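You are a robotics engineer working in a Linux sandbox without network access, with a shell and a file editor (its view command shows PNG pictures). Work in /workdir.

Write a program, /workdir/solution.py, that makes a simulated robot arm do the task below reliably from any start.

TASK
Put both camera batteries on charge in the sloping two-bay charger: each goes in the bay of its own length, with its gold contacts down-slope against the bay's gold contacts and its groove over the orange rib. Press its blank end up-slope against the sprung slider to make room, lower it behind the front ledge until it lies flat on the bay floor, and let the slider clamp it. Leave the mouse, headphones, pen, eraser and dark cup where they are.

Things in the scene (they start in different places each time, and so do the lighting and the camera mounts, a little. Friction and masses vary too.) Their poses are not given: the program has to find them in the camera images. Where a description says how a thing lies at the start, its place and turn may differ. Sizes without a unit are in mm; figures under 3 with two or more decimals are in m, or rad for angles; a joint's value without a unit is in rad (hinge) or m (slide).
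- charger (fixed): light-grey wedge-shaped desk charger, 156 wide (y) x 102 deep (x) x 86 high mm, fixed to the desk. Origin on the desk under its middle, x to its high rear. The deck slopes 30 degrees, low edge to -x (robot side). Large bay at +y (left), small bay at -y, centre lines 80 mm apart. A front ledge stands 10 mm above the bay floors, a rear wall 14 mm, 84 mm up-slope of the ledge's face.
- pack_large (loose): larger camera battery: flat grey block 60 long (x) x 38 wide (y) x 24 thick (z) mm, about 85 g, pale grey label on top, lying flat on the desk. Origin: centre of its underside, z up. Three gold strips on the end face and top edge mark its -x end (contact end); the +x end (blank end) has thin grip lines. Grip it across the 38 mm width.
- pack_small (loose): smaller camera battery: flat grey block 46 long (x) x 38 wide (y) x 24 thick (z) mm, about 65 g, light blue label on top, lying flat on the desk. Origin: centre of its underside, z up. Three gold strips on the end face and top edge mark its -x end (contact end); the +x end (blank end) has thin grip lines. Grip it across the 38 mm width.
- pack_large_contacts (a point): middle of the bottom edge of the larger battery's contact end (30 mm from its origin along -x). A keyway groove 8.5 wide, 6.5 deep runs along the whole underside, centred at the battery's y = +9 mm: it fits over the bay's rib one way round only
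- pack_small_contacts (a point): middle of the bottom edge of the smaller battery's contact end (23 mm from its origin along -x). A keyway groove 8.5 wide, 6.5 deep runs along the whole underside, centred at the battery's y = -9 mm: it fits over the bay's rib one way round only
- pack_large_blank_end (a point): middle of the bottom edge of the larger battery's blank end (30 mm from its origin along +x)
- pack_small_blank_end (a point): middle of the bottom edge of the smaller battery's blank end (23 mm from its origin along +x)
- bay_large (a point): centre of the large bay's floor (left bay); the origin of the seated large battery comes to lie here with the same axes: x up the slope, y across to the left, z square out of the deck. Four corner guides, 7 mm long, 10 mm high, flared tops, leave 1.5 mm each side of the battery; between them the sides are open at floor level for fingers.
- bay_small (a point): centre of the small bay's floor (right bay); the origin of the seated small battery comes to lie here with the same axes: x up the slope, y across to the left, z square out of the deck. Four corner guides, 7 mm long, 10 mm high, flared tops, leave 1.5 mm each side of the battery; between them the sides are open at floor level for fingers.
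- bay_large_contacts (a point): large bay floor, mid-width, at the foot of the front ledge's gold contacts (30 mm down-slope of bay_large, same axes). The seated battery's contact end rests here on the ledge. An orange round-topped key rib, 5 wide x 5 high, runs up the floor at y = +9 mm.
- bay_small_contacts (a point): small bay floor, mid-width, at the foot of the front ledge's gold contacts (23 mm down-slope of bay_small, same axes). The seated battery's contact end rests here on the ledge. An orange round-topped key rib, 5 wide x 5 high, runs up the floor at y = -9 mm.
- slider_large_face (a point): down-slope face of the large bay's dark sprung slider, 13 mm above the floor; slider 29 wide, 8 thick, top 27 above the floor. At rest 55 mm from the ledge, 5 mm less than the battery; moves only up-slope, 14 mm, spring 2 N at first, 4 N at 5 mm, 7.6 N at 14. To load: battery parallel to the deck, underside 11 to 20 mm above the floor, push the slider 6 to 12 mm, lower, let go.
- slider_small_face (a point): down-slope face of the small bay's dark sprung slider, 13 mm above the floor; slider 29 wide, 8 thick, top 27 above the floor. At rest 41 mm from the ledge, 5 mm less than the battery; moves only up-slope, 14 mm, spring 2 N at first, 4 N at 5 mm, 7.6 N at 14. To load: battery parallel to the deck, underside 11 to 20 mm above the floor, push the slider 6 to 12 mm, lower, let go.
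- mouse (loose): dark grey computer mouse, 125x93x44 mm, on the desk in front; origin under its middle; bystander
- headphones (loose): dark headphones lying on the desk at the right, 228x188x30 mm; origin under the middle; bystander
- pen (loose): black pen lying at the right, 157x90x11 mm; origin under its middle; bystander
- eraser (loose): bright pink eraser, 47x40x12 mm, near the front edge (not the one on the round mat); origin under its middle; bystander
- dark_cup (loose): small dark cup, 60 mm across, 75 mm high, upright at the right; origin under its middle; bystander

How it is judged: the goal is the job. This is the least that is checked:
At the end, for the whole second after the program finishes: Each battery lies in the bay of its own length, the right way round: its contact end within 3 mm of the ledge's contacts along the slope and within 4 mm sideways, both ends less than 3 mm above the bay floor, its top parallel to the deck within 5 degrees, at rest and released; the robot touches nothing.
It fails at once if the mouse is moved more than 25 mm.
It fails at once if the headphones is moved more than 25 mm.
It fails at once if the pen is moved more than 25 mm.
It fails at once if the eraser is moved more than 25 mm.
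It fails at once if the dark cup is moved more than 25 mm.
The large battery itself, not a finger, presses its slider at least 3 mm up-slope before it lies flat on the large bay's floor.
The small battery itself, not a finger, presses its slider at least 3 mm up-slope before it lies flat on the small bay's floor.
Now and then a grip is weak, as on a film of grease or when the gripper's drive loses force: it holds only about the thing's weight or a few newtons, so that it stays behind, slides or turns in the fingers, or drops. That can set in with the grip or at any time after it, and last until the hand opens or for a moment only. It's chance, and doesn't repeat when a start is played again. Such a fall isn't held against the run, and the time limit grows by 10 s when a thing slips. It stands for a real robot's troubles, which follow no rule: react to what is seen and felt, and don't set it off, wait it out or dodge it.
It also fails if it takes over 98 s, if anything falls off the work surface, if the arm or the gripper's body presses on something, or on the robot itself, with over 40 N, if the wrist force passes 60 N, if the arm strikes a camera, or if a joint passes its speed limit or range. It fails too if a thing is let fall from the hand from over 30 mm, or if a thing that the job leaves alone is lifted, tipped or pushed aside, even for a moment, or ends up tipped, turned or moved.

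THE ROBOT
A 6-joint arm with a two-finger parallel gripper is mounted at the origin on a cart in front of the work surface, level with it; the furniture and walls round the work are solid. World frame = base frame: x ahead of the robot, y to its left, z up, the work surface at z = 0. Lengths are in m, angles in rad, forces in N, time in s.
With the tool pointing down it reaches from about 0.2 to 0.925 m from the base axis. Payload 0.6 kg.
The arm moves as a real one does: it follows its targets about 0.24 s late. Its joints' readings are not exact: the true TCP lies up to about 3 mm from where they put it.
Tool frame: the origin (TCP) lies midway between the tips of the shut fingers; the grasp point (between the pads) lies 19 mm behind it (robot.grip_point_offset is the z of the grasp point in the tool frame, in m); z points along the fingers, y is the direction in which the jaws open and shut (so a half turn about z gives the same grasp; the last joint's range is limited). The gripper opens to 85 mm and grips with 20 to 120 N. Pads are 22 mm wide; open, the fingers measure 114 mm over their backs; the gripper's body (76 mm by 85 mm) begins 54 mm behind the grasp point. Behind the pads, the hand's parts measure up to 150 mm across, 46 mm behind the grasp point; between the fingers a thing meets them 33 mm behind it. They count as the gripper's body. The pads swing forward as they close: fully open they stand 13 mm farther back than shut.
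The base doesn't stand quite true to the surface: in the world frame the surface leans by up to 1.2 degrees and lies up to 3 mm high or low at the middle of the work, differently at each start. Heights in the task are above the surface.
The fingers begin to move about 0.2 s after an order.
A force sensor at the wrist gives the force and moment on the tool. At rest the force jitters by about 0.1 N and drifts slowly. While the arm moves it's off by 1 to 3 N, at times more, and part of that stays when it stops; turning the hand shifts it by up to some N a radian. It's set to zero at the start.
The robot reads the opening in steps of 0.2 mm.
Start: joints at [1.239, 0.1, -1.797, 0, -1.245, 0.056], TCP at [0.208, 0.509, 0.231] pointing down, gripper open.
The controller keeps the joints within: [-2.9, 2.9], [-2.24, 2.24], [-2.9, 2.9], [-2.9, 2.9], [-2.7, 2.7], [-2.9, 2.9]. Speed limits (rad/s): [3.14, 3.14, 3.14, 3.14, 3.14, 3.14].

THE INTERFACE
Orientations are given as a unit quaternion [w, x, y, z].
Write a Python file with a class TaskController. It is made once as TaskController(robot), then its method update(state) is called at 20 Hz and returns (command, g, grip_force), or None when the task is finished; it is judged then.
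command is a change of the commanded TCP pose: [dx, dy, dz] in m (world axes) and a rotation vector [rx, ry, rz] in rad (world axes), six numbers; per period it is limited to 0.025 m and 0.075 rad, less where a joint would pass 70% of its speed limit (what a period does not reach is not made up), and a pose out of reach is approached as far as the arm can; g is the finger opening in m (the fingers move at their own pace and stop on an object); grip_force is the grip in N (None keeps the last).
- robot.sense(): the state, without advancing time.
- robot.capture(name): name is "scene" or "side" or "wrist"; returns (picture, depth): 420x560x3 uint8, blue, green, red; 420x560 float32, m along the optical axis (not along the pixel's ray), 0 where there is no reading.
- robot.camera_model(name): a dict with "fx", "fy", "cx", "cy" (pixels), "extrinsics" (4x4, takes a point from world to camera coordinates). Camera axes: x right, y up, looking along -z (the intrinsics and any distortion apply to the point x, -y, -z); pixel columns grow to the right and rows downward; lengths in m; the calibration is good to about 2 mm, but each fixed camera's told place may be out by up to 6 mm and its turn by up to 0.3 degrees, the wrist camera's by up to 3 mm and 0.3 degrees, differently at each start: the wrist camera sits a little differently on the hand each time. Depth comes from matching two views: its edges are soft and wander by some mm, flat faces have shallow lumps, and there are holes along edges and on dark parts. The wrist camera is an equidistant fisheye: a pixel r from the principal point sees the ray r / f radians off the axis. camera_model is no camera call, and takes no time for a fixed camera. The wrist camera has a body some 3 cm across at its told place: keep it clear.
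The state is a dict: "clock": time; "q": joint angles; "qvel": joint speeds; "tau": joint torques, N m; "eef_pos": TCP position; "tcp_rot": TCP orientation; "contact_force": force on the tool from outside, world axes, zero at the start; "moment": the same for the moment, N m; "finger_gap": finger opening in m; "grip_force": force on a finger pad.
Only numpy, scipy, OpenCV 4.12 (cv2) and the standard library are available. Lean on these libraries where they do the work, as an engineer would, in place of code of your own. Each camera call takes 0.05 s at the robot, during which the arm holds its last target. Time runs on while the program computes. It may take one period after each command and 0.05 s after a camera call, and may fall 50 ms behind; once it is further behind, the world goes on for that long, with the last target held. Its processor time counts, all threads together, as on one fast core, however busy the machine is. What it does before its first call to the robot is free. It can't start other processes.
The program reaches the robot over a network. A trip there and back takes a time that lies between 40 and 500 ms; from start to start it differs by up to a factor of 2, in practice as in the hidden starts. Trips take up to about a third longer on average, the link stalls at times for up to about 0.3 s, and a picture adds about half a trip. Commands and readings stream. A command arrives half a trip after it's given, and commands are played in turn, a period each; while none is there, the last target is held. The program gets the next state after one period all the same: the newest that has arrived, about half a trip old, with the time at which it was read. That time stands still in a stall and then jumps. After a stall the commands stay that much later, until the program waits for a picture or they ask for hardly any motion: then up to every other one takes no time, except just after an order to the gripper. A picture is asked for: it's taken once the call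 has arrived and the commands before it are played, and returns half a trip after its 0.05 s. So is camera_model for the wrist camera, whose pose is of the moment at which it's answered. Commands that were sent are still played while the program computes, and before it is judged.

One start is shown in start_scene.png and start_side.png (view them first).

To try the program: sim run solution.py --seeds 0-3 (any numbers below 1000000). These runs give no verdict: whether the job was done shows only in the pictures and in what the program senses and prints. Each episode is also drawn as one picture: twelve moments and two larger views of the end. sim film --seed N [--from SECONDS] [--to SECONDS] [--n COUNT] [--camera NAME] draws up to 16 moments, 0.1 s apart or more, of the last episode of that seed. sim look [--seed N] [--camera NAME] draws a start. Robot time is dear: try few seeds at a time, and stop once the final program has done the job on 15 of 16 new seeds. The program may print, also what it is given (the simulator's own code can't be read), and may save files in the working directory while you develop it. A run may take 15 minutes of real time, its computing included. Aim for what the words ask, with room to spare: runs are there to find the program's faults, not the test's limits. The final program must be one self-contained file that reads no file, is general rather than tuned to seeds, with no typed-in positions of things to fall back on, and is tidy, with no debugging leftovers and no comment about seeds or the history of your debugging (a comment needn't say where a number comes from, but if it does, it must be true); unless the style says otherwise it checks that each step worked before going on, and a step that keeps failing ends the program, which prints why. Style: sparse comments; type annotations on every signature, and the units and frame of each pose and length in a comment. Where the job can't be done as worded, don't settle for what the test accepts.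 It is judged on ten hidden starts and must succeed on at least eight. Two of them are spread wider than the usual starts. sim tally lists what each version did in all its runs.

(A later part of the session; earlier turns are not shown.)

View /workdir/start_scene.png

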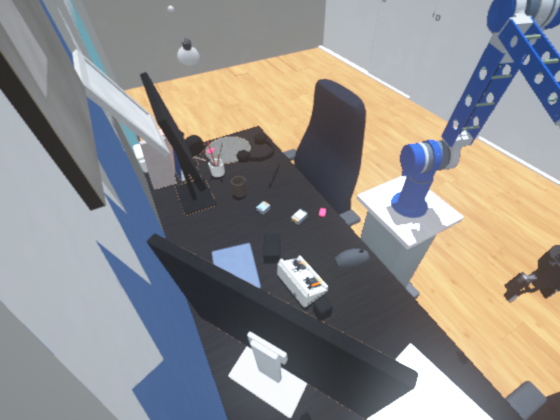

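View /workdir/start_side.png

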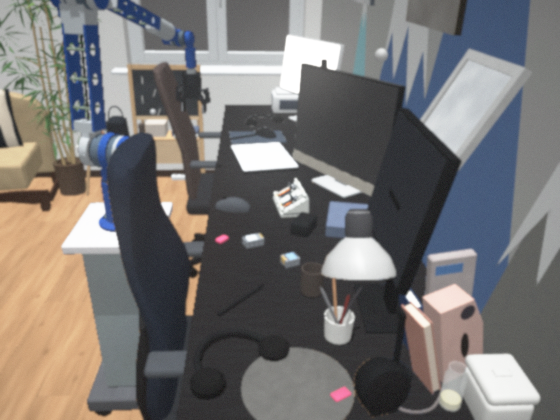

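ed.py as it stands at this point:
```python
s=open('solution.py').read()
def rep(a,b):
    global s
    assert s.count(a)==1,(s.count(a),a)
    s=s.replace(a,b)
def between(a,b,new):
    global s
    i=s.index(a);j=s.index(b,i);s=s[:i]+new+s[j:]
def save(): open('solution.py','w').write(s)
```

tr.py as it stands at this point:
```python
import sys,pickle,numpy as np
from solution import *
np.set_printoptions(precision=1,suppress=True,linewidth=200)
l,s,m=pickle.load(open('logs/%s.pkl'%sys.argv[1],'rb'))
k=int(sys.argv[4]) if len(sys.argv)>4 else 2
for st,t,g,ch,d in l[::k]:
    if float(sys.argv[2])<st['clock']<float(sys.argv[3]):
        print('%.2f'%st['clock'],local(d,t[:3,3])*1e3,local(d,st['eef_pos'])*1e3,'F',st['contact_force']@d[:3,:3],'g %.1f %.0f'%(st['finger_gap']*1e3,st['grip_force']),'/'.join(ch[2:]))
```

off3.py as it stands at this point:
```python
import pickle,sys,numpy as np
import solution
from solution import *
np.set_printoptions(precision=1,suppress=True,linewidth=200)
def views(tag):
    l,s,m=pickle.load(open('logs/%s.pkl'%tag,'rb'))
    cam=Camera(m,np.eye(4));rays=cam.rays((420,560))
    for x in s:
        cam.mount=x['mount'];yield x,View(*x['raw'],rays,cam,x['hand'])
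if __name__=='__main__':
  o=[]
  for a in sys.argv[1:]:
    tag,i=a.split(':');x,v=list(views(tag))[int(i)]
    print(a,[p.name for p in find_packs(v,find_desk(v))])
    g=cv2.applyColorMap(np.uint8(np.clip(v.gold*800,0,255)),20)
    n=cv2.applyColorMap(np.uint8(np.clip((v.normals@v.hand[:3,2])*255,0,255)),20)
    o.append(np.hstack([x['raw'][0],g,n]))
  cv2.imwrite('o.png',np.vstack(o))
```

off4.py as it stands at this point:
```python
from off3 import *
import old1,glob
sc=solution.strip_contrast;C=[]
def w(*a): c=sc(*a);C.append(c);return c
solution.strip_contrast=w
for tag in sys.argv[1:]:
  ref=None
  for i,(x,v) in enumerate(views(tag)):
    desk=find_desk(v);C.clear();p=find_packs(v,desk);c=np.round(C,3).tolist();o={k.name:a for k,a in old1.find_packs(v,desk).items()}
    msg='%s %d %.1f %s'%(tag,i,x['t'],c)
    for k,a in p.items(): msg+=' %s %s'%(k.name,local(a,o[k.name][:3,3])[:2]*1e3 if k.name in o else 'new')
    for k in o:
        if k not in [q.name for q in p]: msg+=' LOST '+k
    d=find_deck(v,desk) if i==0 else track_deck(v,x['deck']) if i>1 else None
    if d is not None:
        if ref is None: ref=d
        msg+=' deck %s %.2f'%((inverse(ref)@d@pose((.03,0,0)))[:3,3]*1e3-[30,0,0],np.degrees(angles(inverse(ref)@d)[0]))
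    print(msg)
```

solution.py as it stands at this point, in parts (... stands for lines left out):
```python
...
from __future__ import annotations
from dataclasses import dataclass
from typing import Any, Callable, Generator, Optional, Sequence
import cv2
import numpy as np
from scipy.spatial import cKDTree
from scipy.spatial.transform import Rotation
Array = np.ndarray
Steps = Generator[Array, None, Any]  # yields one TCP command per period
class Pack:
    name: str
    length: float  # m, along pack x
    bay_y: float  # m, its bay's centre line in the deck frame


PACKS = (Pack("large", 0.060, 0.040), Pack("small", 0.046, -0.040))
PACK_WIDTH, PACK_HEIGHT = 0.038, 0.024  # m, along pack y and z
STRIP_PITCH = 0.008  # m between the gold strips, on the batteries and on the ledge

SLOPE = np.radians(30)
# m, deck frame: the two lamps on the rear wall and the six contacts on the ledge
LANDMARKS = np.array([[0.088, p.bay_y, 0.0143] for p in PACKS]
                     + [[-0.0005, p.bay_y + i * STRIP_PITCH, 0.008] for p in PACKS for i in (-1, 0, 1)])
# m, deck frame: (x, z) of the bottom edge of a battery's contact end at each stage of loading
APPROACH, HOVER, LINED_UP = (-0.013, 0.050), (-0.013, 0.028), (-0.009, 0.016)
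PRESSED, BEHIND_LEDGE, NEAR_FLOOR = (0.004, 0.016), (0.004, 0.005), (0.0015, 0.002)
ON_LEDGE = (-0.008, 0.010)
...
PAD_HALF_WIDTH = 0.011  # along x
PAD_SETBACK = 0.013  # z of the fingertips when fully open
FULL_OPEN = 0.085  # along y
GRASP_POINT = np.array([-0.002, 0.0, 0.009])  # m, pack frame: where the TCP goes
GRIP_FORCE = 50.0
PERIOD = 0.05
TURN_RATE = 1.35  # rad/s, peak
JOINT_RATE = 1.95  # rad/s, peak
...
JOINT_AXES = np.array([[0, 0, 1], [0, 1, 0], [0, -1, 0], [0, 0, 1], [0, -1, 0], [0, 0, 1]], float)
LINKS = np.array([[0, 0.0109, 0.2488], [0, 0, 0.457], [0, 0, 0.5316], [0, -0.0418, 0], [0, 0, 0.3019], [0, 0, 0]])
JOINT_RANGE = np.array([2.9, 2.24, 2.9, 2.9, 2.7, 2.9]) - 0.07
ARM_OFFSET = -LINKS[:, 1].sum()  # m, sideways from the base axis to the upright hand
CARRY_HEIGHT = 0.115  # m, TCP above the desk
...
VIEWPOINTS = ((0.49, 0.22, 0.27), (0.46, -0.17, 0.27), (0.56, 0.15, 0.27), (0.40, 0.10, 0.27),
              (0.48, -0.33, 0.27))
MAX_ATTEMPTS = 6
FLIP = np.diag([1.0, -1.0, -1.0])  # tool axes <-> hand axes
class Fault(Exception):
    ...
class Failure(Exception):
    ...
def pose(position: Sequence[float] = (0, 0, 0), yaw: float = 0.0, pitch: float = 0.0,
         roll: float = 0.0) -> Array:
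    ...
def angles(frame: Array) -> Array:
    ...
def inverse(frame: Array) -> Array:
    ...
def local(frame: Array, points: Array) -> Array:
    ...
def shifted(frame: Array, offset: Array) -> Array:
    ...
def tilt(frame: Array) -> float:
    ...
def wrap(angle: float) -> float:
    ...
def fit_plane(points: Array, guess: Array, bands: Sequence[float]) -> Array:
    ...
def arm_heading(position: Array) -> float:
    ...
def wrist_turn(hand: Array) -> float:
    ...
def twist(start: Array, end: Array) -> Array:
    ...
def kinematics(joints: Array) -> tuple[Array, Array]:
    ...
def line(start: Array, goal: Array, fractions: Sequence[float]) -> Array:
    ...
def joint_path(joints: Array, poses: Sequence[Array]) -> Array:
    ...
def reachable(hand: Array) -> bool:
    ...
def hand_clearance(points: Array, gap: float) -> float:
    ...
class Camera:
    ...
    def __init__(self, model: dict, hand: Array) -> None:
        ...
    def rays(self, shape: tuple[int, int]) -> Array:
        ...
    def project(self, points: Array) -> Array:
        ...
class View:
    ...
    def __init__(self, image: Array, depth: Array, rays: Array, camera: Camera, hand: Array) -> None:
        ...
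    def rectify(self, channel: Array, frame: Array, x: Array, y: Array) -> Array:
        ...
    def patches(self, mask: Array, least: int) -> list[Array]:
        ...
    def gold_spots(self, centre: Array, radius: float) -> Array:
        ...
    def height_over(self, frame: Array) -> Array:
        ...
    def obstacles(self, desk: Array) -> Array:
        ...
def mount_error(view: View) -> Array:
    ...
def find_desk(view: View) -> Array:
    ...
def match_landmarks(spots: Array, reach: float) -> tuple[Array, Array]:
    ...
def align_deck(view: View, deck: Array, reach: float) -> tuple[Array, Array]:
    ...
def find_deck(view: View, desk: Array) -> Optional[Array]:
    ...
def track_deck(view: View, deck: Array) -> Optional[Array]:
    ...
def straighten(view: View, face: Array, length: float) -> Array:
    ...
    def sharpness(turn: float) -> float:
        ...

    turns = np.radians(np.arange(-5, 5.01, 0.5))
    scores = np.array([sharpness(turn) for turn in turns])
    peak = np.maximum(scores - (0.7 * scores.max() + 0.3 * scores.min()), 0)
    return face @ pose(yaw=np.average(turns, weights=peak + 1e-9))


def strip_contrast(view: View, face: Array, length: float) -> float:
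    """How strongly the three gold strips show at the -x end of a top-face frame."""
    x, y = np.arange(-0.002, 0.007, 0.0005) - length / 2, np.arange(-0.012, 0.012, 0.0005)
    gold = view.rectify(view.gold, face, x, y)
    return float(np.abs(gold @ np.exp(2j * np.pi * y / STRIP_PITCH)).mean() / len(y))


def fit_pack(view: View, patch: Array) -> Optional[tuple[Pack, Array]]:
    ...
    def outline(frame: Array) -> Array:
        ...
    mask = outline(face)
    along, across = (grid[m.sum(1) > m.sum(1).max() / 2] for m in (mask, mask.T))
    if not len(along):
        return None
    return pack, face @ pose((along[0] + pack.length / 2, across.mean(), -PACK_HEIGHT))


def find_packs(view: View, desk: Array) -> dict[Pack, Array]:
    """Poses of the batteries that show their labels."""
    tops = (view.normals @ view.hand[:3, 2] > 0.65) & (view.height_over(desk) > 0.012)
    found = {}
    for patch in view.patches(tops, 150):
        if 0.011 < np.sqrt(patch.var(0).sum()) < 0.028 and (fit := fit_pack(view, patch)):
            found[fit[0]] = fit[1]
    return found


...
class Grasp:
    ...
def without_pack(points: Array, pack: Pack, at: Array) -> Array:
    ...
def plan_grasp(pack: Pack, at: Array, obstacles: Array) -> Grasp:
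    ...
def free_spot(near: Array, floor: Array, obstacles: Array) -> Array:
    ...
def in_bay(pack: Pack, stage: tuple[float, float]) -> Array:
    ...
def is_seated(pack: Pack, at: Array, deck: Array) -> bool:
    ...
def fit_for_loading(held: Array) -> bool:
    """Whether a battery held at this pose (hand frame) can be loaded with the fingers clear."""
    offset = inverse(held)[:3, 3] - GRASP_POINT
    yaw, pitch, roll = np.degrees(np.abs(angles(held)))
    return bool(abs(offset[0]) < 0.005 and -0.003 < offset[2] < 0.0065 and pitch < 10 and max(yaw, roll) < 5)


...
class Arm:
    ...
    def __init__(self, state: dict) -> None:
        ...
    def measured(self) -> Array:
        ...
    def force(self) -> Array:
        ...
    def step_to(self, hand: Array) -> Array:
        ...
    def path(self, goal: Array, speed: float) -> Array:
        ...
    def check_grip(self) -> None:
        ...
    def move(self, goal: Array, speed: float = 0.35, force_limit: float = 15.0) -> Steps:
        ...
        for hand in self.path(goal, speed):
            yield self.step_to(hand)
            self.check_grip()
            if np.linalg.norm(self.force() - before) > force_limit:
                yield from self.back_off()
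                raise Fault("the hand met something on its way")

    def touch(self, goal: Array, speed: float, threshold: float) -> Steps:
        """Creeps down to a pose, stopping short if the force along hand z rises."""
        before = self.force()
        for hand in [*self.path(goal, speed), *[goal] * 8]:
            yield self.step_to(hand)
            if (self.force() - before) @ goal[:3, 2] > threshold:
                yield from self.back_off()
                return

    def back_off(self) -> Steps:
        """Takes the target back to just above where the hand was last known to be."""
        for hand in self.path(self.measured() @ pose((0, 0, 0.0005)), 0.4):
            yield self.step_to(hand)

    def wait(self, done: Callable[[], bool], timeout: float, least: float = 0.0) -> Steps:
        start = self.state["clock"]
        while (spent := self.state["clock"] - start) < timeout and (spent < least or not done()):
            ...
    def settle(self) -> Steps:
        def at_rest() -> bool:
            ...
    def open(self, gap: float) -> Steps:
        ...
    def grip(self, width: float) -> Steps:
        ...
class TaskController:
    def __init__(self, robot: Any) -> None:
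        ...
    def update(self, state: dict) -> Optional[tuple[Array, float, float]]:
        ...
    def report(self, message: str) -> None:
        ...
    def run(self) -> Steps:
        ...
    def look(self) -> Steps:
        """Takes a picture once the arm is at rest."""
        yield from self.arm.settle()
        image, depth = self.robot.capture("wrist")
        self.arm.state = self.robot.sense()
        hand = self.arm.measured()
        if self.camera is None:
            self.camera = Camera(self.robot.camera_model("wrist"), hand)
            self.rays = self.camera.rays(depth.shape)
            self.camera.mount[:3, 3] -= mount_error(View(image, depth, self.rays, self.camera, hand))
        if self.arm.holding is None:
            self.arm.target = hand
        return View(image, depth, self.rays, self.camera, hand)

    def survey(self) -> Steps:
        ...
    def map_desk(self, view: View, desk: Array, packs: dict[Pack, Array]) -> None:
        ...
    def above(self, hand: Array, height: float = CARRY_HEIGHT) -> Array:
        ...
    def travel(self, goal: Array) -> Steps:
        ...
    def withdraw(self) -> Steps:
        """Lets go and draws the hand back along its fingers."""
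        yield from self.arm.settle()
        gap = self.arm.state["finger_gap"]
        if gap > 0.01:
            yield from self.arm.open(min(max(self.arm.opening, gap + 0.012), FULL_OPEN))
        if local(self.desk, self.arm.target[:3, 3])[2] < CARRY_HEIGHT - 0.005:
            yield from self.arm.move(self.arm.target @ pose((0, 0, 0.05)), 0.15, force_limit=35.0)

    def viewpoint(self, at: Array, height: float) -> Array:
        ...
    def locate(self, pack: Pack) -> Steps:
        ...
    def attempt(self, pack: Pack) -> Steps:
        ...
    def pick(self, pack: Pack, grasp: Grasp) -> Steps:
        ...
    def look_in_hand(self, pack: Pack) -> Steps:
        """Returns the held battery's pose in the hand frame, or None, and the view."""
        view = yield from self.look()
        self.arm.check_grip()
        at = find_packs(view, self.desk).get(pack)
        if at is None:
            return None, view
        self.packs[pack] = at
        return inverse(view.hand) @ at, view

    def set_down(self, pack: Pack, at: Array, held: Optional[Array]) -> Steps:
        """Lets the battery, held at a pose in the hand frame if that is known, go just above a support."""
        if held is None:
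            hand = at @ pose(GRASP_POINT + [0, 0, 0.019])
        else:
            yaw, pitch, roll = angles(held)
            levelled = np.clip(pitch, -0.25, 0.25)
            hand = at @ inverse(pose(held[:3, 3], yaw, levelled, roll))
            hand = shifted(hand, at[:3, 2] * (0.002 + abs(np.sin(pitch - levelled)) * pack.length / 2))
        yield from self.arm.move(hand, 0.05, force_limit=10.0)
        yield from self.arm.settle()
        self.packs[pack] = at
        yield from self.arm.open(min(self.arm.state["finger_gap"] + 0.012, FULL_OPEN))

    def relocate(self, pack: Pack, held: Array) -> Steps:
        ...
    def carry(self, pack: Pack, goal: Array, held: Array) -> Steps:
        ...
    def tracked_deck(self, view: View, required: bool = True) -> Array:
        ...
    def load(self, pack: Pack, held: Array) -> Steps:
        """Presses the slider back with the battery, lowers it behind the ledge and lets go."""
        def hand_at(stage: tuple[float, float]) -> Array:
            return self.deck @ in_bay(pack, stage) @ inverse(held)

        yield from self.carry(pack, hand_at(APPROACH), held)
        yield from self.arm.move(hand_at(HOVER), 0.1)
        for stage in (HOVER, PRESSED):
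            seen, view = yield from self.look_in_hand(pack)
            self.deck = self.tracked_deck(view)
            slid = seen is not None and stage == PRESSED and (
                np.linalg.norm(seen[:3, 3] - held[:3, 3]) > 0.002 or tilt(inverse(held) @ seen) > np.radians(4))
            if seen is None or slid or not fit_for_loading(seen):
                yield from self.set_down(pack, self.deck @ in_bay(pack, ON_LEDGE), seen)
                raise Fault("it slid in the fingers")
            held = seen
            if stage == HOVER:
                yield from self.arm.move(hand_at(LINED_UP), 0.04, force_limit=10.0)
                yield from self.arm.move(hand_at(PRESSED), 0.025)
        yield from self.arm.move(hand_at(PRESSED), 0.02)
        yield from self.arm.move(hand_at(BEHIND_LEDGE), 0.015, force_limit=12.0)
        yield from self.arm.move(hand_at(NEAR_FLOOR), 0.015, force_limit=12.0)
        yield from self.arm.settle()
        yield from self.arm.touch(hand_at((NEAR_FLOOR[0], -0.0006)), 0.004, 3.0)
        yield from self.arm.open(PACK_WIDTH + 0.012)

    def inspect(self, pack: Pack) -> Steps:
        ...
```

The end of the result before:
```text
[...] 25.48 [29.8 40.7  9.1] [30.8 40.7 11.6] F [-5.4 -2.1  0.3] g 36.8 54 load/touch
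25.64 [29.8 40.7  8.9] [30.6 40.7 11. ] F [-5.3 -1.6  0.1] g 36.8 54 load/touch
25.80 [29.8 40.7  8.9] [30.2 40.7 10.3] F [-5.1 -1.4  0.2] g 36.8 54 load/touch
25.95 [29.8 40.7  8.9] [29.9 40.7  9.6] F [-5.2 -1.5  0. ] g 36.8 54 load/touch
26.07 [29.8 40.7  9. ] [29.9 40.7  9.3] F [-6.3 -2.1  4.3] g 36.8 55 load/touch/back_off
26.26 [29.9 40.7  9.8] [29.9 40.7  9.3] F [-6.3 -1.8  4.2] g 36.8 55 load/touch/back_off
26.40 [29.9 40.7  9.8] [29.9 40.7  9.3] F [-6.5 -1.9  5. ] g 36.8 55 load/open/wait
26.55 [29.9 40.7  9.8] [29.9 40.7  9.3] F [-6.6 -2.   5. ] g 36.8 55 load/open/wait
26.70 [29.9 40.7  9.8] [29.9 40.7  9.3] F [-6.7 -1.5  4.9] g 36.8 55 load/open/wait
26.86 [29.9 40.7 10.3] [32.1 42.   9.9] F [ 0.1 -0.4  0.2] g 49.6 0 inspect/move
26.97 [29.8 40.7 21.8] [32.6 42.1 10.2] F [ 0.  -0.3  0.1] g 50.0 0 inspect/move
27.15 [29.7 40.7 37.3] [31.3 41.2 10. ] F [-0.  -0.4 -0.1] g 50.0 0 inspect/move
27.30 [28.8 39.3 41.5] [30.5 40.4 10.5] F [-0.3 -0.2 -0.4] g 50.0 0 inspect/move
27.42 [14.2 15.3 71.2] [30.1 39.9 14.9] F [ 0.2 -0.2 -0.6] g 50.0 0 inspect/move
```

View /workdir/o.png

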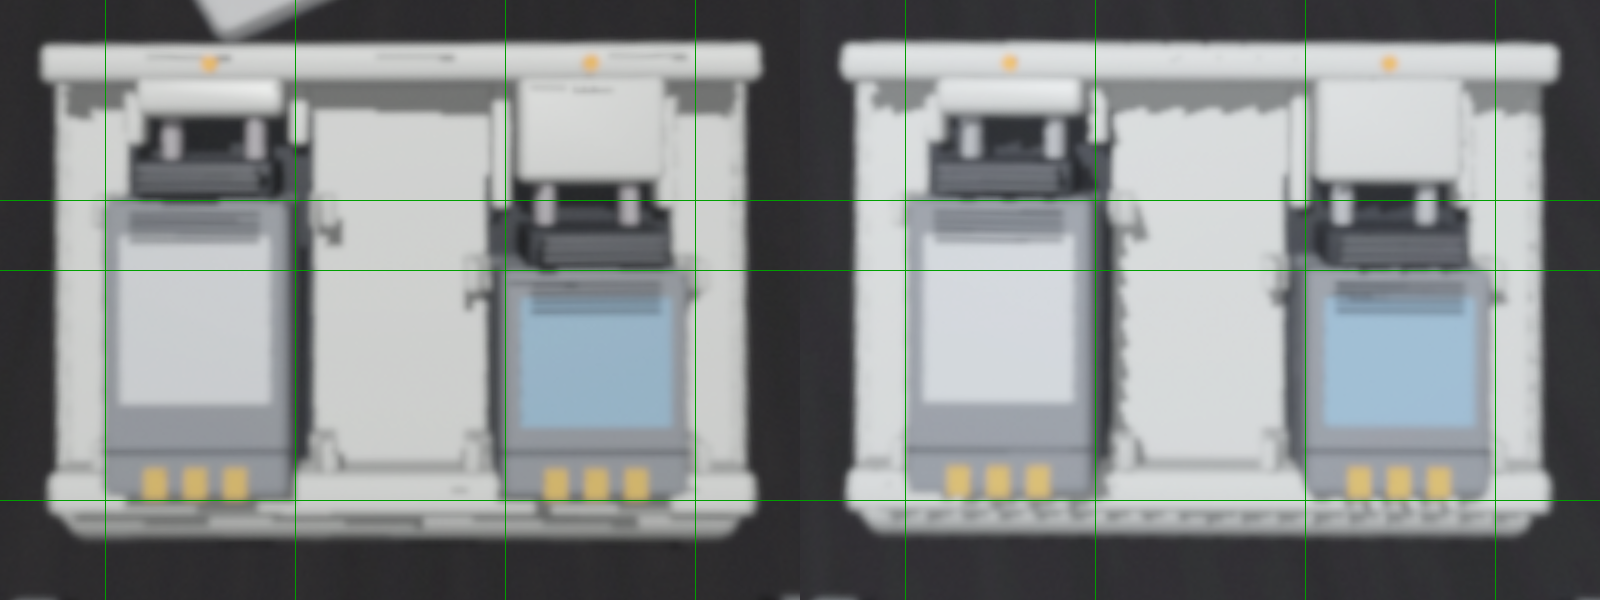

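```bash
cd /workdir; python3 - <<'E'
from ed import *
between("def strip_contrast","def find_packs",'''def strip_pattern(view: View, face: Array, x: Array) -> Array:
    """Strength and sideways phase (complex) of the gold strips at each x (m) of a top-face frame."""
    y = np.arange(-1.5, 1.5, 1 / 16) * STRIP_PITCH
    return view.rectify(view.gold, face, x, y) @ np.exp(2j * np.pi * y / STRIP_PITCH) / len(y)


def outline(view: View, face: Array) -> Optional[Array]:
    """Corners (m, xy of the frame) of the rectangle round the surface that lies in a frame's plane."""
    step = 0.0005  # m per raster cell
    grid = np.arange(-0.045, 0.045, step)
    on_face = np.uint8(np.abs(view.rectify(view.height_over(face), face, grid, grid)) < 0.002)
    on_face = cv2.morphologyEx(on_face, cv2.MORPH_OPEN, cv2.getStructuringElement(cv2.MORPH_ELLIPSE, (21, 21)))
    labels = cv2.connectedComponents(on_face)[1]
    middle = labels[len(grid) // 2, len(grid) // 2]
    if not middle:
        return None
    return grid[0] + step * cv2.boxPoints(cv2.minAreaRect(np.float32(np.argwhere(labels == middle))))


def fit_pack(view: View, patch: Array) -> Optional[tuple[Pack, Array]]:
    """The battery, and its pose, whose top face a patch of points is."""
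    face = fit_plane(patch, pose(patch.mean(0), *angles(view.hand)), (1.0, 0.003, 0.0015, 0.001))
    if (corners := outline(view, face)) is None:
        return None
    short, long = sorted((corners[1] - corners[0], corners[2] - corners[1]), key=np.linalg.norm)
    length, width = np.linalg.norm(long) + EDGE_LOSS, np.linalg.norm(short) + EDGE_LOSS
    pack = min(PACKS, key=lambda p: abs(p.length - length))
    if abs(length - pack.length) > 0.006 or abs(width - PACK_WIDTH) > 0.005:
        return None
    face = straighten(view, face @ pose((*corners.mean(0), 0), np.arctan2(long[1], long[0])), pack.length)

    # Glare can leave only the strips' rims gold: enough to tell the ends apart, but not to measure by.
    x = np.arange(-0.002, 0.012, 0.00025)  # m from the end of the battery
    ends = [face, face @ pose(yaw=np.pi)]
    patterns = [strip_pattern(view, end, x - pack.length / 2) for end in ends]
    strengths = [np.abs(pattern).mean() for pattern in patterns]
    if max(strengths) < max(0.002, 2 * min(strengths)):
        return None
    face, pattern = ends[np.argmax(strengths)], patterns[np.argmax(strengths)]
    level = np.median(np.abs(pattern[np.abs(x - STRIP_LENGTH / 2) < 0.001]))
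    if level > 0.03:
        inner_edge = x[np.abs(pattern) > level / 2][-1]
        face = face @ pose((inner_edge - STRIP_LENGTH, np.angle(pattern.sum()) * STRIP_PITCH / (2 * np.pi), 0))
    return pack, face @ pose((0, 0, -PACK_HEIGHT))


''')
rep("STRIP_PITCH = 0.008 ","STRIP_LENGTH = 0.0065  # m along pack x, gold on the top face\nEDGE_LOSS = 0.002  # m by which soft depth edges shrink a face\nSTRIP_PITCH = 0.008 ")
between("    def touch","    def back_off",'''    def touch(self, goal: Array, speed: float, threshold: float) -> Steps:
        """Creeps down to a pose, stopping short if the force along hand z rises."""
        before = self.force()
        for hand in [*self.path(goal, speed), *[goal] * 24]:
            yield self.step_to(hand)
            if (self.force() - before) @ goal[:3, 2] > threshold:
                yield from self.back_off()
                return
            if local(goal, self.measured()[:3, 3])[2] < 0.0005:
                return

''')
rep("""        yield from self.arm.settle()
        yield from self.arm.touch(""","""        yield from self.arm.touch(""")
rep("""    yaw, pitch, roll = np.degrees(np.abs(angles(held)))
    return bool(abs(offset[0]) < 0.005 and -0.003 < offset[2] < 0.0065 and pitch < 10 and max(yaw, roll) < 5)
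""","""    return bool(abs(offset[0]) < 0.005 and -0.003 < offset[2] < 0.0065 and tilt(held) < np.radians(10))


def between_pads(held: Array) -> Optional[Array]:
    \"\"\"A battery's measured pose (hand frame) squared up as the pads hold it, or None if they do not.\"\"\"
    quarters = np.round(angles(held)[0] / (np.pi / 2))
    yaw, pitch, roll = angles(held @ pose(yaw=-quarters * np.pi / 2))
    if abs(held[1, 3]) > 0.004 or max(abs(yaw), abs(roll)) > np.radians(6):
        return None
    return pose(held[:3, 3] * [1, 0, 1], pitch=pitch) @ pose(yaw=quarters * np.pi / 2)
""")
rep("return inverse(view.hand) @ at, view","return between_pads(inverse(view.hand) @ at), view")
rep("""            yaw, pitch, roll = angles(held)
            levelled = np.clip(pitch, -0.25, 0.25)
            hand = at @ inverse(pose(held[:3, 3], yaw, levelled, roll))
            hand = shifted(hand, at[:3, 2] * (0.002 + abs(np.sin(pitch - levelled)) * pack.length / 2))
""","""            pitch = np.arcsin(held[0, 2])
            left_over = pitch - np.clip(pitch, -0.25, 0.25)
            hand = at @ inverse(held) @ pose(pitch=left_over)
            hand = shifted(hand, at[:3, 2] * (0.002 + abs(np.sin(left_over)) * pack.length / 2))
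""")
save()
E
python3 off4.py 9272 7850 3626 7197 9558 | sed 's/\[0\.[^]]*\]//' | cut -c1-120|grep -v "^7197 1[0-9]"
```

```text
Traceback (most recent call last):
  File "/workdir/off4.py", line 3, in <module>
    sc=solution.strip_contrast;C=[]
       ^^^^^^^^^^^^^^^^^^^^^^^
AttributeError: module 'solution' has no attribute 'strip_contrast'
```

```bash
cd /workdir; sed -i 's/^sc=solution.strip_contrast;C=\[\]/sc=solution.strip_pattern;C=[]/; s/C.append(c);return c/C.append(abs(c).mean());return c/; s/solution.strip_contrast=w/solution.strip_pattern=w/' off4.py; python3 off4.py 9272 7850 9558 | cut -c1-130; python3 mkdev.py; sim run dev.py --seeds 1-4
```

```text
9272 0 2.5 [0.0, 0.042, 0.018, 0.0, 0.0, 0.002] small [-0.3 -0.3] large [-2.2 -0.2] deck [-0. -0. -0.] 0.00
9272 1 5.4 [0.0, 0.016, 0.018, 0.0] small [-1.5 -0.4] large [-0.   1.1]
9272 2 7.6 [0.034, 0.0] large [ 0.  -0.1]
9272 3 11.9 [0.035, 0.0] large [-0.  -0.1]
9272 4 15.9 [0.044, 0.0, 0.0, 0.057] large [0.  0.1] small [-0.   0.1] deck [ 2.6 -2.7 -2.1] 0.24
9272 5 19.3 [0.045, 0.0, 0.06, 0.0] large [0.2 0.1] small [-0. -0.] deck [ 3.3 -2.9 -2.3] 0.17
9272 6 26.3 [0.033, 0.0, 0.0, 0.052] large [ 0.  -0.1] small [0.  0.5] deck [ 2.3 -2.4 -1.8] 0.07
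9272 7 29.4 [0.037, 0.0] small [ 0.  -0.1] deck [ 2.3 -2.7 -0. ] -0.95
9272 8 34.0 [0.031, 0.0] small [0.3 0.1]
9272 9 37.8 [0.033, 0.0, 0.043, 0.0] large [ 0.3 -0.2] small [-0.   0.2] deck [ 2.7 -3.1 -2.1] 0.03
9272 10 40.3 [0.028, 0.0, 0.042, 0.0] large [-0.   2.5] small [0.  0.2] deck [ 3.2 -3.3 -2.1] 0.15
9272 11 46.7 [0.033, 0.0, 0.034, 0.0] large [0.3 0. ] small [-0.  0.] deck [ 2.3 -2.6 -1.8] 0.31
7850 0 2.7 [0.0, 0.026] small [-0.5  0.5] deck [-0.  0.  0.] -0.00
7850 1 5.9 [0.0, 0.017, 0.0, 0.017] small [-0.5 -1.7] large [-1.8  0.5]
7850 2 9.2 [0.031, 0.0] large [-0.  0.]
7850 3 13.9 [0.031, 0.0] large [ 0. -0.]
7850 4 19.3 [0.047, 0.0] large [ 0.  -0.1] deck [ 3.2 -3.3 -2.4] -0.11
7850 5 22.1 [0.046, 0.0] large [ 0.  -0.1] deck [ 3.7 -3.4 -2.2] -0.03
7850 6 29.1 [0.037, 0.0] large [ 0.  -0.2] deck [ 2.8 -3.2 -2.1] -0.12
7850 7 32.1 [0.0, 0.038] small [0.3 0.1]
7850 8 36.8 [0.0, 0.046] small [-0.   0.1]
7850 9 40.9 [0.0, 0.046] small [-0.  0.]
7850 10 49.1 [0.036, 0.0] small [0.3 0. ]
7850 11 54.0 [0.03, 0.0] small [0. 0.]
7850 12 58.5 [0.035, 0.0, 0.041, 0.0] large [-0. -0.] small [ 0.3 -0.1] deck [ 3.4 -3.5 -2.2] -0.11
7850 13 61.2 [0.025, 0.0, 0.043, 0.0] large [0.  3.7] small [-0.3 -0.1] deck [ 3.5 -3.4 -2.1] -0.10
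7850 14 68.6 [0.036, 0.0, 0.036, 0.0] large [-0.  -0.2] small [-0.   0.1] deck [ 2.9 -2.7 -2. ] -0.16
9558 0 2.5 [0.0, 0.01, 0.0, 0.018] large [-1.8  3. ] small [-2.5  0.7] deck [ 0. -0.  0.] 0.00
9558 1 5.5 [0.0, 0.016, 0.0, 0.029] large [-0.3  1.3] small [-0.5  1.2]
9558 2 7.6 [0.0, 0.005] large new
9558 3 9.5 [0.001, 0.001, 0.0, 0.01, 0.0, 0.021] large new small [-2.5  0.8]
9558 4 12.3 [0.0, 0.01, 0.0, 0.018] large [-1.8  2.6] small [-2.5  2.3] deck [-0.3  0.4  0.2] 0.10
9558 5 15.1 [0.0, 0.005] large new
9558 6 17.2 [0.0, 0.015, 0.0, 0.028] large [-0.8  1.4] small [-0.5  0.9]
9558 7 19.1 [0.0, 0.005, 0.0, 0.0] large new
9558 8 21.8 [0.0, 0.011, 0.0, 0.019] large [-2.   3.2] small [-0.7 -0.7] deck [ 0.1 -0.3  1. ] -0.24
9558 9 24.4 [0.0, 0.005] large new
9558 10 26.9 [0.0, 0.015, 0.0, 0.02] large [-2.3  1.5] small [-0.3  0. ] deck [-0.7  1.7  1.2] -0.03
9558 11 29.5 [0.0, 0.005] large new
9558 12 31.6 [0.0, 0.018, 0.0, 0.024] large [-0.2  0.3] small [-1.   0.3]
9558 13 33.8 [0.0, 0.005, 0.0, 0.0] large new
seed 1: ran (52.21 s, 1.14 s of it while the program computed)
  peaks (forces smoothed over 0.04 s; joint_speed as a share of its limit): {'wrist_N': 16.99, 'joint_speed': 0.56}
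  printed:
    tag 3626
      6.0 s:    deck [0.444 0.204 0.026] [ 12.7 -28.9   0.6]
      9.9 s:    deck shift [0. 0. 0.]
      9.9 s:    pick large at [ 0.413 -0.301  0.008] yaw -161 clear 62.0 open 54 load True
     14.7 s:    held (array([-2.5,  0. ,  9.3]), array([ 0. , -0.1,  0. ]), 0.0368)
     20.0 s:    held (array([-2.6,  0. ,  9.3]), array([ 0., -0.,  0.]), 0.0368)
     20.0 s:    deck shift [ 2.6 -2.3 -1.7]
     22.8 s:    held (array([-2.6,  0. ,  9.3]), array([0. , 0.1, 0. ]), 0.0368)
     22.8 s:    deck shift [ 0.5 -0.1  0.1]
     29.5 s:    deck shift [-1.   0.6  0.1] | large [0.2 1.  0.2] [ 0.1 -0.1  0.2]
     29.5 s: the large battery is seated
     32.6 s:    deck shift [0. 0. 0.]
     32.6 s:    pick small at [ 0.45  -0.095  0.008] yaw 47 clear 81.5 open 54 load True
     37.5 s:    held (array([-2.1,  0. ,  9.5]), array([0. , 0.2, 0. ]), 0.0368)
     41.7 s:    held (array([-1.9,  0. ,  9.5]), array([0. , 0.1, 0. ]), 0.0368)
     41.7 s:    deck shift [ 0.5 -0.4 -0.1]
     44.4 s:    held (array([-1.8,  0. ,  9.5]), array([0. , 0.3, 0. ]), 0.0368)
     44.4 s:    deck shift [ 0.3 -0.1  0. ]
     50.6 s:    deck shift [-0.4  1.   0.1] | large [-0.2  0.7  0.2] [ 0.  -0.2  0.2] | small [0.2 0.6 1.4] [ 0.6 -0.4 -0.1]
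     50.6 s: the small battery is seated
     50.6 s: both batteries are seated
seed 2: ran (49.72 s, 1.09 s of it while the program computed)
  peaks (forces smoothed over 0.04 s; joint_speed as a share of its limit): {'wrist_N': 14.9, 'joint_speed': 0.6}
  printed:
    tag 7197
      5.7 s:    deck [0.523 0.301 0.031] [-12.2 -29.9   1.1]
      8.7 s:    deck shift [0. 0. 0.]
      8.7 s:    pick large at [ 0.411 -0.246  0.005] yaw 103 clear 52.1 open 54 load True
     13.2 s:    held (array([-0.7,  0. ,  9.3]), array([ 0., -0.,  0.]), 0.0368)
     18.0 s:    held (array([-0.6,  0. ,  9.3]), array([ 0., -0.,  0.]), 0.0368)
     18.0 s:    deck shift [ 3.3 -1.8 -1.7]
     20.6 s:    held (array([-0.6,  0. ,  9.3]), array([0. , 0.1, 0. ]), 0.0368)
     20.6 s:    deck shift [ 0.4 -0.   0.2]
     26.8 s:    deck shift [-0.8 -0.1 -0.3] | large [-0.1 -0.2  0.2] [-0.1 -0.1  0. ]
     26.8 s: the large battery is seated
     30.6 s:    deck shift [0. 0. 0.]
     30.6 s:    pick small at [ 0.46  -0.026  0.008] yaw 108 clear 90.7 open 54 load True
     35.2 s:    held (array([0.1, 0. , 9.3]), array([0., 0., 0.]), 0.0368)
     40.0 s:    held (array([-0.2,  0. ,  9.3]), array([ 0. , -0.1,  0. ]), 0.0368)
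     40.0 s:    deck shift [ 0.8  0.2 -0.2]
     42.4 s:    held (array([-0.1,  0. ,  9.3]), array([0. , 0.2, 0. ]), 0.0368)
     42.4 s:    deck shift [0.1 0.1 0.1]
     48.1 s:    deck shift [-0.7 -0.1  0.2] | large [-0.3 -0.2  0.2] [-0.3 -0.1  0.1] | small [-0.1  0.5  1.1] [ 0.7 -0.4 -0.1]
     48.1 s: the small battery is seated
     48.1 s: both batteries are seated
seed 3: ran (67.56 s, 1.37 s of it while the program computed)
  peaks (forces smoothed over 0.04 s; joint_speed as a share of its limit): {'wrist_N': 15.25, 'joint_speed': 0.61}
  printed:
    tag 7850
      5.9 s:    deck [0.562 0.293 0.027] [  2.2 -31.    0.9]
      9.2 s:    deck shift [0. 0. 0.]
      9.2 s:    pick large at [ 0.527 -0.395  0.004] yaw 111 clear 46.3 open 54 load True
     14.0 s:    held (array([-2. ,  0. ,  9.5]), array([0. , 0.2, 0. ]), 0.0368)
     19.5 s:    held (array([-1.7,  0. ,  9.5]), array([0. , 0.2, 0. ]), 0.0368)
     19.5 s:    deck shift [ 3.2 -3.3 -2.4]
     22.4 s:    held (array([-1.8,  0. ,  9.5]), array([0. , 0.3, 0. ]), 0.0368)
     22.4 s:    deck shift [ 0.6 -0.1  0.3]
     28.5 s:    deck shift [-0.9  0.3  0.1] | large [-0.1 -0.1  0.1] [ 0.  -0.1  0.1]
     28.5 s: the large battery is seated
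     31.5 s:    deck shift [0. 0. 0.]
     31.5 s:    pick small at [0.528 0.017 0.006] yaw 14 clear 50.5 open 54 load False
     36.2 s:    held (array([-1.7, -0. ,  9.6]), array([ 1.8e+02, -1.0e-01,  0.0e+00]), 0.0368)
     36.2 s: moving the small battery to where it can be gripped for loading
     40.0 s:    held (array([-1.7, -0. ,  9.6]), array([180.,  -0.,   0.]), 0.0368)
     48.1 s:    deck shift [0. 0. 0.]
     48.1 s:    pick small at [ 0.515 -0.003  0.006] yaw -87 clear 48.6 open 54 load True
     52.9 s:    held (array([-2.9,  0. ,  9.4]), array([0. , 0.1, 0. ]), 0.0368)
     57.0 s:    held (array([-3. ,  0. ,  9.4]), array([0. , 0.1, 0. ]), 0.0368)
     57.0 s:    deck shift [ 0.6 -0.3 -0.2]
     59.8 s:    held (array([-2.9,  0. ,  9.4]), array([0. , 0.3, 0. ]), 0.0368)
     59.8 s:    deck shift [ 0.2 -0.1  0.1]
     65.9 s:    deck shift [-0.7  1.   0.2] | large [-0.3 -0.4  0.1] [ 0.1 -0.1  0.2] | small [0.1 0.4 1.1] [ 1.1 -0.3  0.2]
     65.9 s: the small battery is seated
     65.9 s: both batteries are seated
seed 4: ran (63.88 s, 1.35 s of it while the program computed)
  peaks (forces smoothed over 0.04 s; joint_speed as a share of its limit): {'wrist_N': 8.55, 'joint_speed': 0.6}
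  printed:
    tag 9558
      5.5 s:    deck [0.569 0.241 0.027] [-11.6 -29.1  -0. ]
      7.5 s:    deck shift [0. 0. 0.]
      7.5 s:    pick large at [ 0.511 -0.208  0.011] yaw -28 clear 60.4 open 54 load False
     12.0 s:    held (array([-1.8,  0. ,  9.2]), array([-1.8e+02,  1.0e-01,  0.0e+00]), 0.0368)
     12.0 s: moving the large battery to where it can be gripped for loading
     15.8 s:    held (array([-1.7,  0. ,  9.2]), array([-1.8e+02,  1.0e-01,  0.0e+00]), 0.0368)
     23.4 s:    deck shift [0. 0. 0.]
     23.4 s:    pick large at [ 0.512 -0.23   0.011] yaw -110 clear 82.5 open 54 load True
     27.8 s:    held (array([-2.9,  0. ,  9.4]), array([0., 0., 0.]), 0.0368)
     31.9 s:    held (array([-2.9,  0. ,  9.4]), array([0. , 0.1, 0. ]), 0.0368)
     31.9 s:    deck shift [ 3.8 -2.8 -2. ]
     34.5 s:    held (array([-2.9,  0. ,  9.4]), array([0. , 0.1, 0. ]), 0.0368)
     34.5 s:    deck shift [ 0.4 -0.1  0.3]
     40.7 s:    deck shift [-1.   0.2  0. ] | large [ 0.1 -0.1  0.1] [-0.1 -0.1  0.1]
     40.7 s: the large battery is seated
     44.6 s:    deck shift [0. 0. 0.]
     44.6 s:    pick small at [ 0.466 -0.102  0.011] yaw 110 clear 58.6 open 54 load True
     49.1 s:    held (array([-1.7,  0. ,  9.6]), array([0. , 0.4, 0. ]), 0.0368)
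     53.8 s:    held (array([-1.4,  0. ,  9.6]), array([0. , 0.5, 0. ]), 0.0368)
     53.8 s:    deck shift [ 0.6 -0.4 -0.3]
     56.2 s:    held (array([-1.4,  0. ,  9.6]), array([0. , 0.5, 0. ]), 0.0368)
     56.2 s:    deck shift [ 0.3 -0.1  0.2]
     62.3 s:    deck shift [-0.7  0.3  0.1] | large [-0.1  0.   0.1] [-0.3 -0.1  0.1] | small [-0.1  1.2  1.1] [ 0.3 -0.7 -0.1]
     62.3 s: the small battery is seated
     62.3 s: both batteries are seated
seed 1 drawn, picture: /workdir/pics/film_14_1.png
seed 2 drawn, picture: /workdir/pics/film_14_2.png
seed 3 drawn, picture: /workdir/pics/film_14_3.png
seed 4 drawn, picture: /workdir/pics/film_14_4.png
4 run
```

```bash
cd /workdir; python3 tr.py 3626 45 49 2;  python3 tr.py 9558 57.4 60.6 2; python3 - <<'E'
from off3 import *
for tag in ('3626','9558','7197','9272'):
    x,v=list(views(tag))[-1];d=track_deck(v,x['deck']);P=local(d,v.points.reshape(-1,3))*1e3
    def z(x0,x1,y0,y1): return round(float(np.median(P[(P[:,0]>x0)&(P[:,0]<x1)&(P[:,1]>y0)&(P[:,1]<y1)&(P[:,2]>-5)&(P[:,2]<30),2])),2)
    print(tag,'L',z(5,25,30,50),z(30,50,30,50),'S',z(5,20,-50,-30),z(25,40,-50,-30),'deck',z(15,40,-10,10),z(45,70,-10,10),'wall',z(86,90,30,60),z(86,90,-60,-30),'ledge',z(-5,-2,-10,10))
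E
```

```text
45.06 [ 25.2 -40.   22.2] [ 25.4 -39.9  25.4] F [-7.8 -1.1 -0.2] g 36.8 53 load/move
45.14 [ 25.2 -40.   20.8] [ 25.4 -39.9  25.4] F [-7.6 -1.   0.6] g 36.8 53 load/move
45.24 [ 25.2 -40.   19.3] [ 25.6 -39.9  25.4] F [-8.  -0.9  0.6] g 36.8 53 load/move
45.33 [ 25.2 -40.   17.8] [ 25.9 -39.9  25.3] F [-8.1 -0.6  1.2] g 36.8 53 load/move
45.46 [ 25.2 -40.   16.4] [ 25.9 -39.7  24.4] F [-7.8  0.   1.3] g 36.8 53 load/move
45.54 [ 25.2 -40.   15.3] [ 25.6 -39.7  23.4] F [-7.7 -0.1  1. ] g 36.8 53 load/move
45.65 [ 25.2 -40.   14.7] [ 25.3 -39.7  22. ] F [-7.7 -0.   0.9] g 36.8 53 load/move
45.75 [ 25.2 -40.   14.5] [ 25.2 -39.7  20.6] F [-7.6 -0.4  1.1] g 36.8 53 load/move
45.83 [ 25.1 -40.   14.5] [ 25.2 -39.7  19.4] F [-7.6 -0.1  0.9] g 36.8 53 load/move
45.97 [ 24.8 -40.   14.1] [ 25.2 -39.7  17.5] F [-7.4  0.   1.1] g 36.8 53 load/move
46.06 [ 24.1 -40.   13.3] [ 25.2 -39.7  16.4] F [-7.6  0.1  1. ] g 36.8 53 load/move
46.17 [ 23.3 -40.   12.3] [ 25.2 -39.7  15.6] F [-7.9  0.   1.1] g 36.8 53 load/move
46.18 [ 22.8 -40.   11.7] [ 25.2 -39.7  15.5] F [-7.8 -0.1  0.9] g 36.8 53 load/move
46.36 [ 22.7 -40.   11.5] [ 25.2 -39.7  14.9] F [-7.7 -0.   0.9] g 36.8 53 load/move
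46.46 [ 22.7 -40.   11.5] [ 25.3 -39.6  14.5] F [-7.7  0.   1. ] g 36.8 53 load/touch
46.57 [ 22.7 -40.   11.4] [ 25.5 -39.5  13.9] F [-7.8 -0.3  1. ] g 36.8 53 load/touch
46.66 [ 22.7 -40.   11.2] [ 25.1 -39.5  13.3] F [-7.9 -0.   1.2] g 36.8 53 load/touch
46.76 [ 22.7 -40.   10.9] [ 24.6 -39.4  12.7] F [-7.5 -0.2  0.9] g 36.8 53 load/touch
46.86 [ 22.7 -40.   10.5] [ 24.4 -39.4  12.3] F [-7.3 -0.   0.9] g 36.8 53 load/touch
46.94 [ 22.7 -40.   10.1] [ 24.4 -39.4  12.2] F [-7.3  0.1  1.2] g 36.8 53 load/touch
47.06 [ 22.7 -40.    9.8] [ 24.3 -39.4  11.9] F [-7.2  0.1  1.1] g 36.8 53 load/touch
47.14 [ 22.7 -40.    9.4] [ 24.3 -39.4  11.7] F [-7.2  0.   0.9] g 36.8 53 load/touch
47.27 [ 22.7 -40.    9.1] [ 24.2 -39.4  11.4] F [-7.3 -0.   1.1] g 36.8 53 load/touch
47.33 [ 22.7 -40.    9. ] [ 24.2 -39.4  11.2] F [-7.2 -0.   1.2] g 36.8 53 load/touch
47.45 [ 22.7 -40.    8.9] [ 24.1 -39.4  10.7] F [-7.1 -0.   1.2] g 36.8 53 load/touch
47.53 [ 22.7 -40.    8.9] [ 24.  -39.4  10.4] F [-6.9  0.1  1.1] g 36.8 53 load/touch
47.67 [ 22.8 -39.9   9.1] [ 23.9 -39.4  10. ] F [-7.7  0.8  9.9] g 36.8 54 load/touch/back_off
47.76 [ 23.7 -39.5  10.3] [ 23.9 -39.4  10. ] F [-8.8  1.2 12.1] g 36.8 54 load/touch/back_off
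47.84 [ 23.9 -39.4  10.5] [ 24.  -39.5  10. ] F [-8.9  1.3 14.3] g 36.8 54 load/open/wait
47.95 [ 23.9 -39.4  10.5] [ 24.  -39.5   9.9] F [-9.3  1.3 15.5] g 36.8 54 load/open/wait
48.06 [ 23.9 -39.4  10.5] [ 24.  -39.5   9.9] F [-9.4  1.2 15.7] g 36.8 55 load/open/wait
48.17 [ 23.9 -39.4  10.5] [ 24.  -39.5  10. ] F [-8.6  0.5 10.1] g 36.8 54 load/open/wait
48.26 [ 23.9 -39.4  10.5] [ 24.  -39.4  10. ] F [-7.  -1.1  2.8] g 36.8 53 load/open/wait
48.35 [ 23.9 -39.4  10.5] [ 25.  -39.   10.2] F [-1.2 -0.1  0.6] g 41.5 0 load/open/wait
48.45 [ 23.9 -39.4  13. ] [ 27.9 -38.3  10.9] F [-1.  -0.   0.8] g 50.0 0 inspect/move
48.56 [ 23.8 -39.4  22.5] [ 27.4 -38.6  11. ] F [-1.2 -0.1  0.6] g 50.0 0 inspect/move
48.67 [ 23.7 -39.4  34. ] [ 26.2 -39.   10.8] F [-1.8 -0.1  0.6] g 50.0 0 inspect/move
48.71 [ 23.7 -39.5  40. ] [ 25.7 -39.1  10.7] F [-1.3 -0.2  0.6] g 50.0 0 inspect/move
48.84 [ 23.  -38.1  42.2] [ 24.7 -39.4  10.8] F [-1.3  0.   0.6] g 50.0 0 inspect/move
48.97 [ 16.7 -24.7  59.1] [ 23.8 -40.   13.7] F [-1.7 -0.   0.1] g 50.0 0 inspect/move
57.42 [ 25.6 -40.   15.4] [ 26.  -39.6  22.1] F [-6.9  1.1 -0.4] g 36.8 53 load/move
57.52 [ 25.6 -40.   14.8] [ 26.  -39.5  20.9] F [-6.7  0.9  0.2] g 36.8 53 load/move
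57.61 [ 25.6 -40.   14.6] [ 26.  -39.5  19.7] F [-7.  1. -0.] g 36.8 53 load/move
57.72 [ 25.6 -40.   14.6] [ 26.  -39.5  18.2] F [-6.9  1.5  0. ] g 36.8 53 load/move
57.79 [ 25.3 -40.   14.2] [ 26.  -39.5  17.3] F [-6.3  1.2 -0.1] g 36.8 53 load/move
57.92 [ 24.6 -40.   13.4] [ 26.  -39.5  16.1] F [-6.4  1.1 -0.1] g 36.8 53 load/move
58.02 [ 23.8 -40.   12.4] [ 26.  -39.5  15.6] F [-6.6  1.3  0.1] g 36.8 53 load/move
58.11 [ 23.3 -40.   11.8] [ 25.9 -39.5  15.3] F [-6.7  0.9 -0.1] g 36.8 53 load/move
58.21 [ 23.1 -40.   11.6] [ 25.9 -39.4  14.9] F [-6.7  0.8  0. ] g 36.8 53 load/move
58.31 [ 23.1 -40.   11.6] [ 25.8 -39.2  14.3] F [-6.6  0.6 -0.3] g 36.8 53 load/touch
58.42 [ 23.1 -40.   11.5] [ 25.5 -39.   13.6] F [-6.5  0.6 -0.1] g 36.8 53 load/touch
58.48 [ 23.1 -40.   11.3] [ 25.3 -38.9  13.2] F [-6.6  1.  -0.2] g 36.8 53 load/touch
58.62 [ 23.1 -40.   11. ] [ 25.  -38.9  12.8] F [-6.2  1.   0.2] g 36.8 53 load/touch
58.71 [ 23.1 -40.   10.6] [ 24.9 -38.8  12.6] F [-6.1  1.1 -0.1] g 36.8 53 load/touch
58.82 [ 23.1 -40.   10.2] [ 24.8 -38.8  12.5] F [-6.   1.1  0.1] g 36.8 53 load/touch
58.92 [ 23.1 -40.    9.9] [ 24.8 -38.8  12.3] F [-6.3  1.3  0.2] g 36.8 53 load/touch
59.01 [ 23.1 -40.    9.5] [ 24.7 -38.8  12. ] F [-6.1  1.1  0. ] g 36.8 53 load/touch
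59.11 [ 23.1 -40.    9.2] [ 24.6 -38.8  11.7] F [-6.   1.5  0. ] g 36.8 53 load/touch
59.23 [ 23.1 -40.    9.1] [ 24.5 -38.9  11.2] F [-6.2  1.3 -0.1] g 36.8 53 load/touch
59.31 [ 23.1 -40.    9. ] [ 24.4 -38.9  10.9] F [-5.9  1.3 -0.1] g 36.8 53 load/touch
59.42 [ 23.1 -40.    9. ] [ 24.3 -39.   10.5] F [-6.2  1.3 -0.2] g 36.8 53 load/touch
59.52 [ 23.1 -40.    9. ] [ 24.2 -39.1  10.2] F [-6.2  1.4  1.6] g 36.8 53 load/touch
59.62 [ 23.7 -39.5   9.8] [ 24.2 -39.1  10.2] F [-6.6  1.3  4. ] g 36.8 53 load/touch/back_off
59.72 [ 24.2 -39.1  10.7] [ 24.3 -39.1  10.1] F [-7.1  1.2  4.9] g 36.8 53 load/touch/back_off
59.81 [ 24.2 -39.1  10.7] [ 24.3 -39.1  10.1] F [-7.   1.4  5.2] g 36.8 54 load/open/wait
59.89 [ 24.2 -39.1  10.7] [ 24.3 -39.   10.1] F [-6.8  1.1  4.9] g 36.8 54 load/open/wait
60.02 [ 24.2 -39.1  10.7] [ 24.3 -39.   10.2] F [-6.8  0.6  4.2] g 36.8 53 load/open/wait
60.12 [ 24.2 -39.1  10.7] [ 24.3 -39.1  10.2] F [-5.9  0.9  0.9] g 36.8 53 load/open/wait
60.21 [ 24.2 -39.1  10.7] [ 25.6 -38.5  10.6] F [-0.9  1.1 -0.3] g 45.1 0 load/open/wait
60.32 [ 24.2 -39.1  12.1] [ 27.  -37.8  11.2] F [-0.5  1.2 -0.4] g 50.0 0 inspect/move
60.42 [ 24.1 -39.1  18.4] [ 26.9 -37.8  11.3] F [-0.1  1.2 -0.5] g 50.0 0 inspect/move
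60.49 [ 24.  -39.1  28.2] [ 26.3 -38.3  11.1] F [-0.5  1.2 -0.1] g 50.0 0 inspect/move
3626 L 24.14 24.27 S 25.35 25.59 deck -0.02 -0.03 wall 13.68 14.3 ledge 9.99
9558 L 24.06 24.23 S 24.9 25.24 deck -0.07 -0.04 wall 13.7 14.45 ledge 10.05
7197 L 24.18 24.32 S 25.03 25.23 deck 0.08 -0.08 wall 13.92 14.35 ledge 9.89
9272 L 23.99 24.14 S 24.22 24.47 deck -0.13 -0.02 wall 14.01 14.3 ledge 9.75
```

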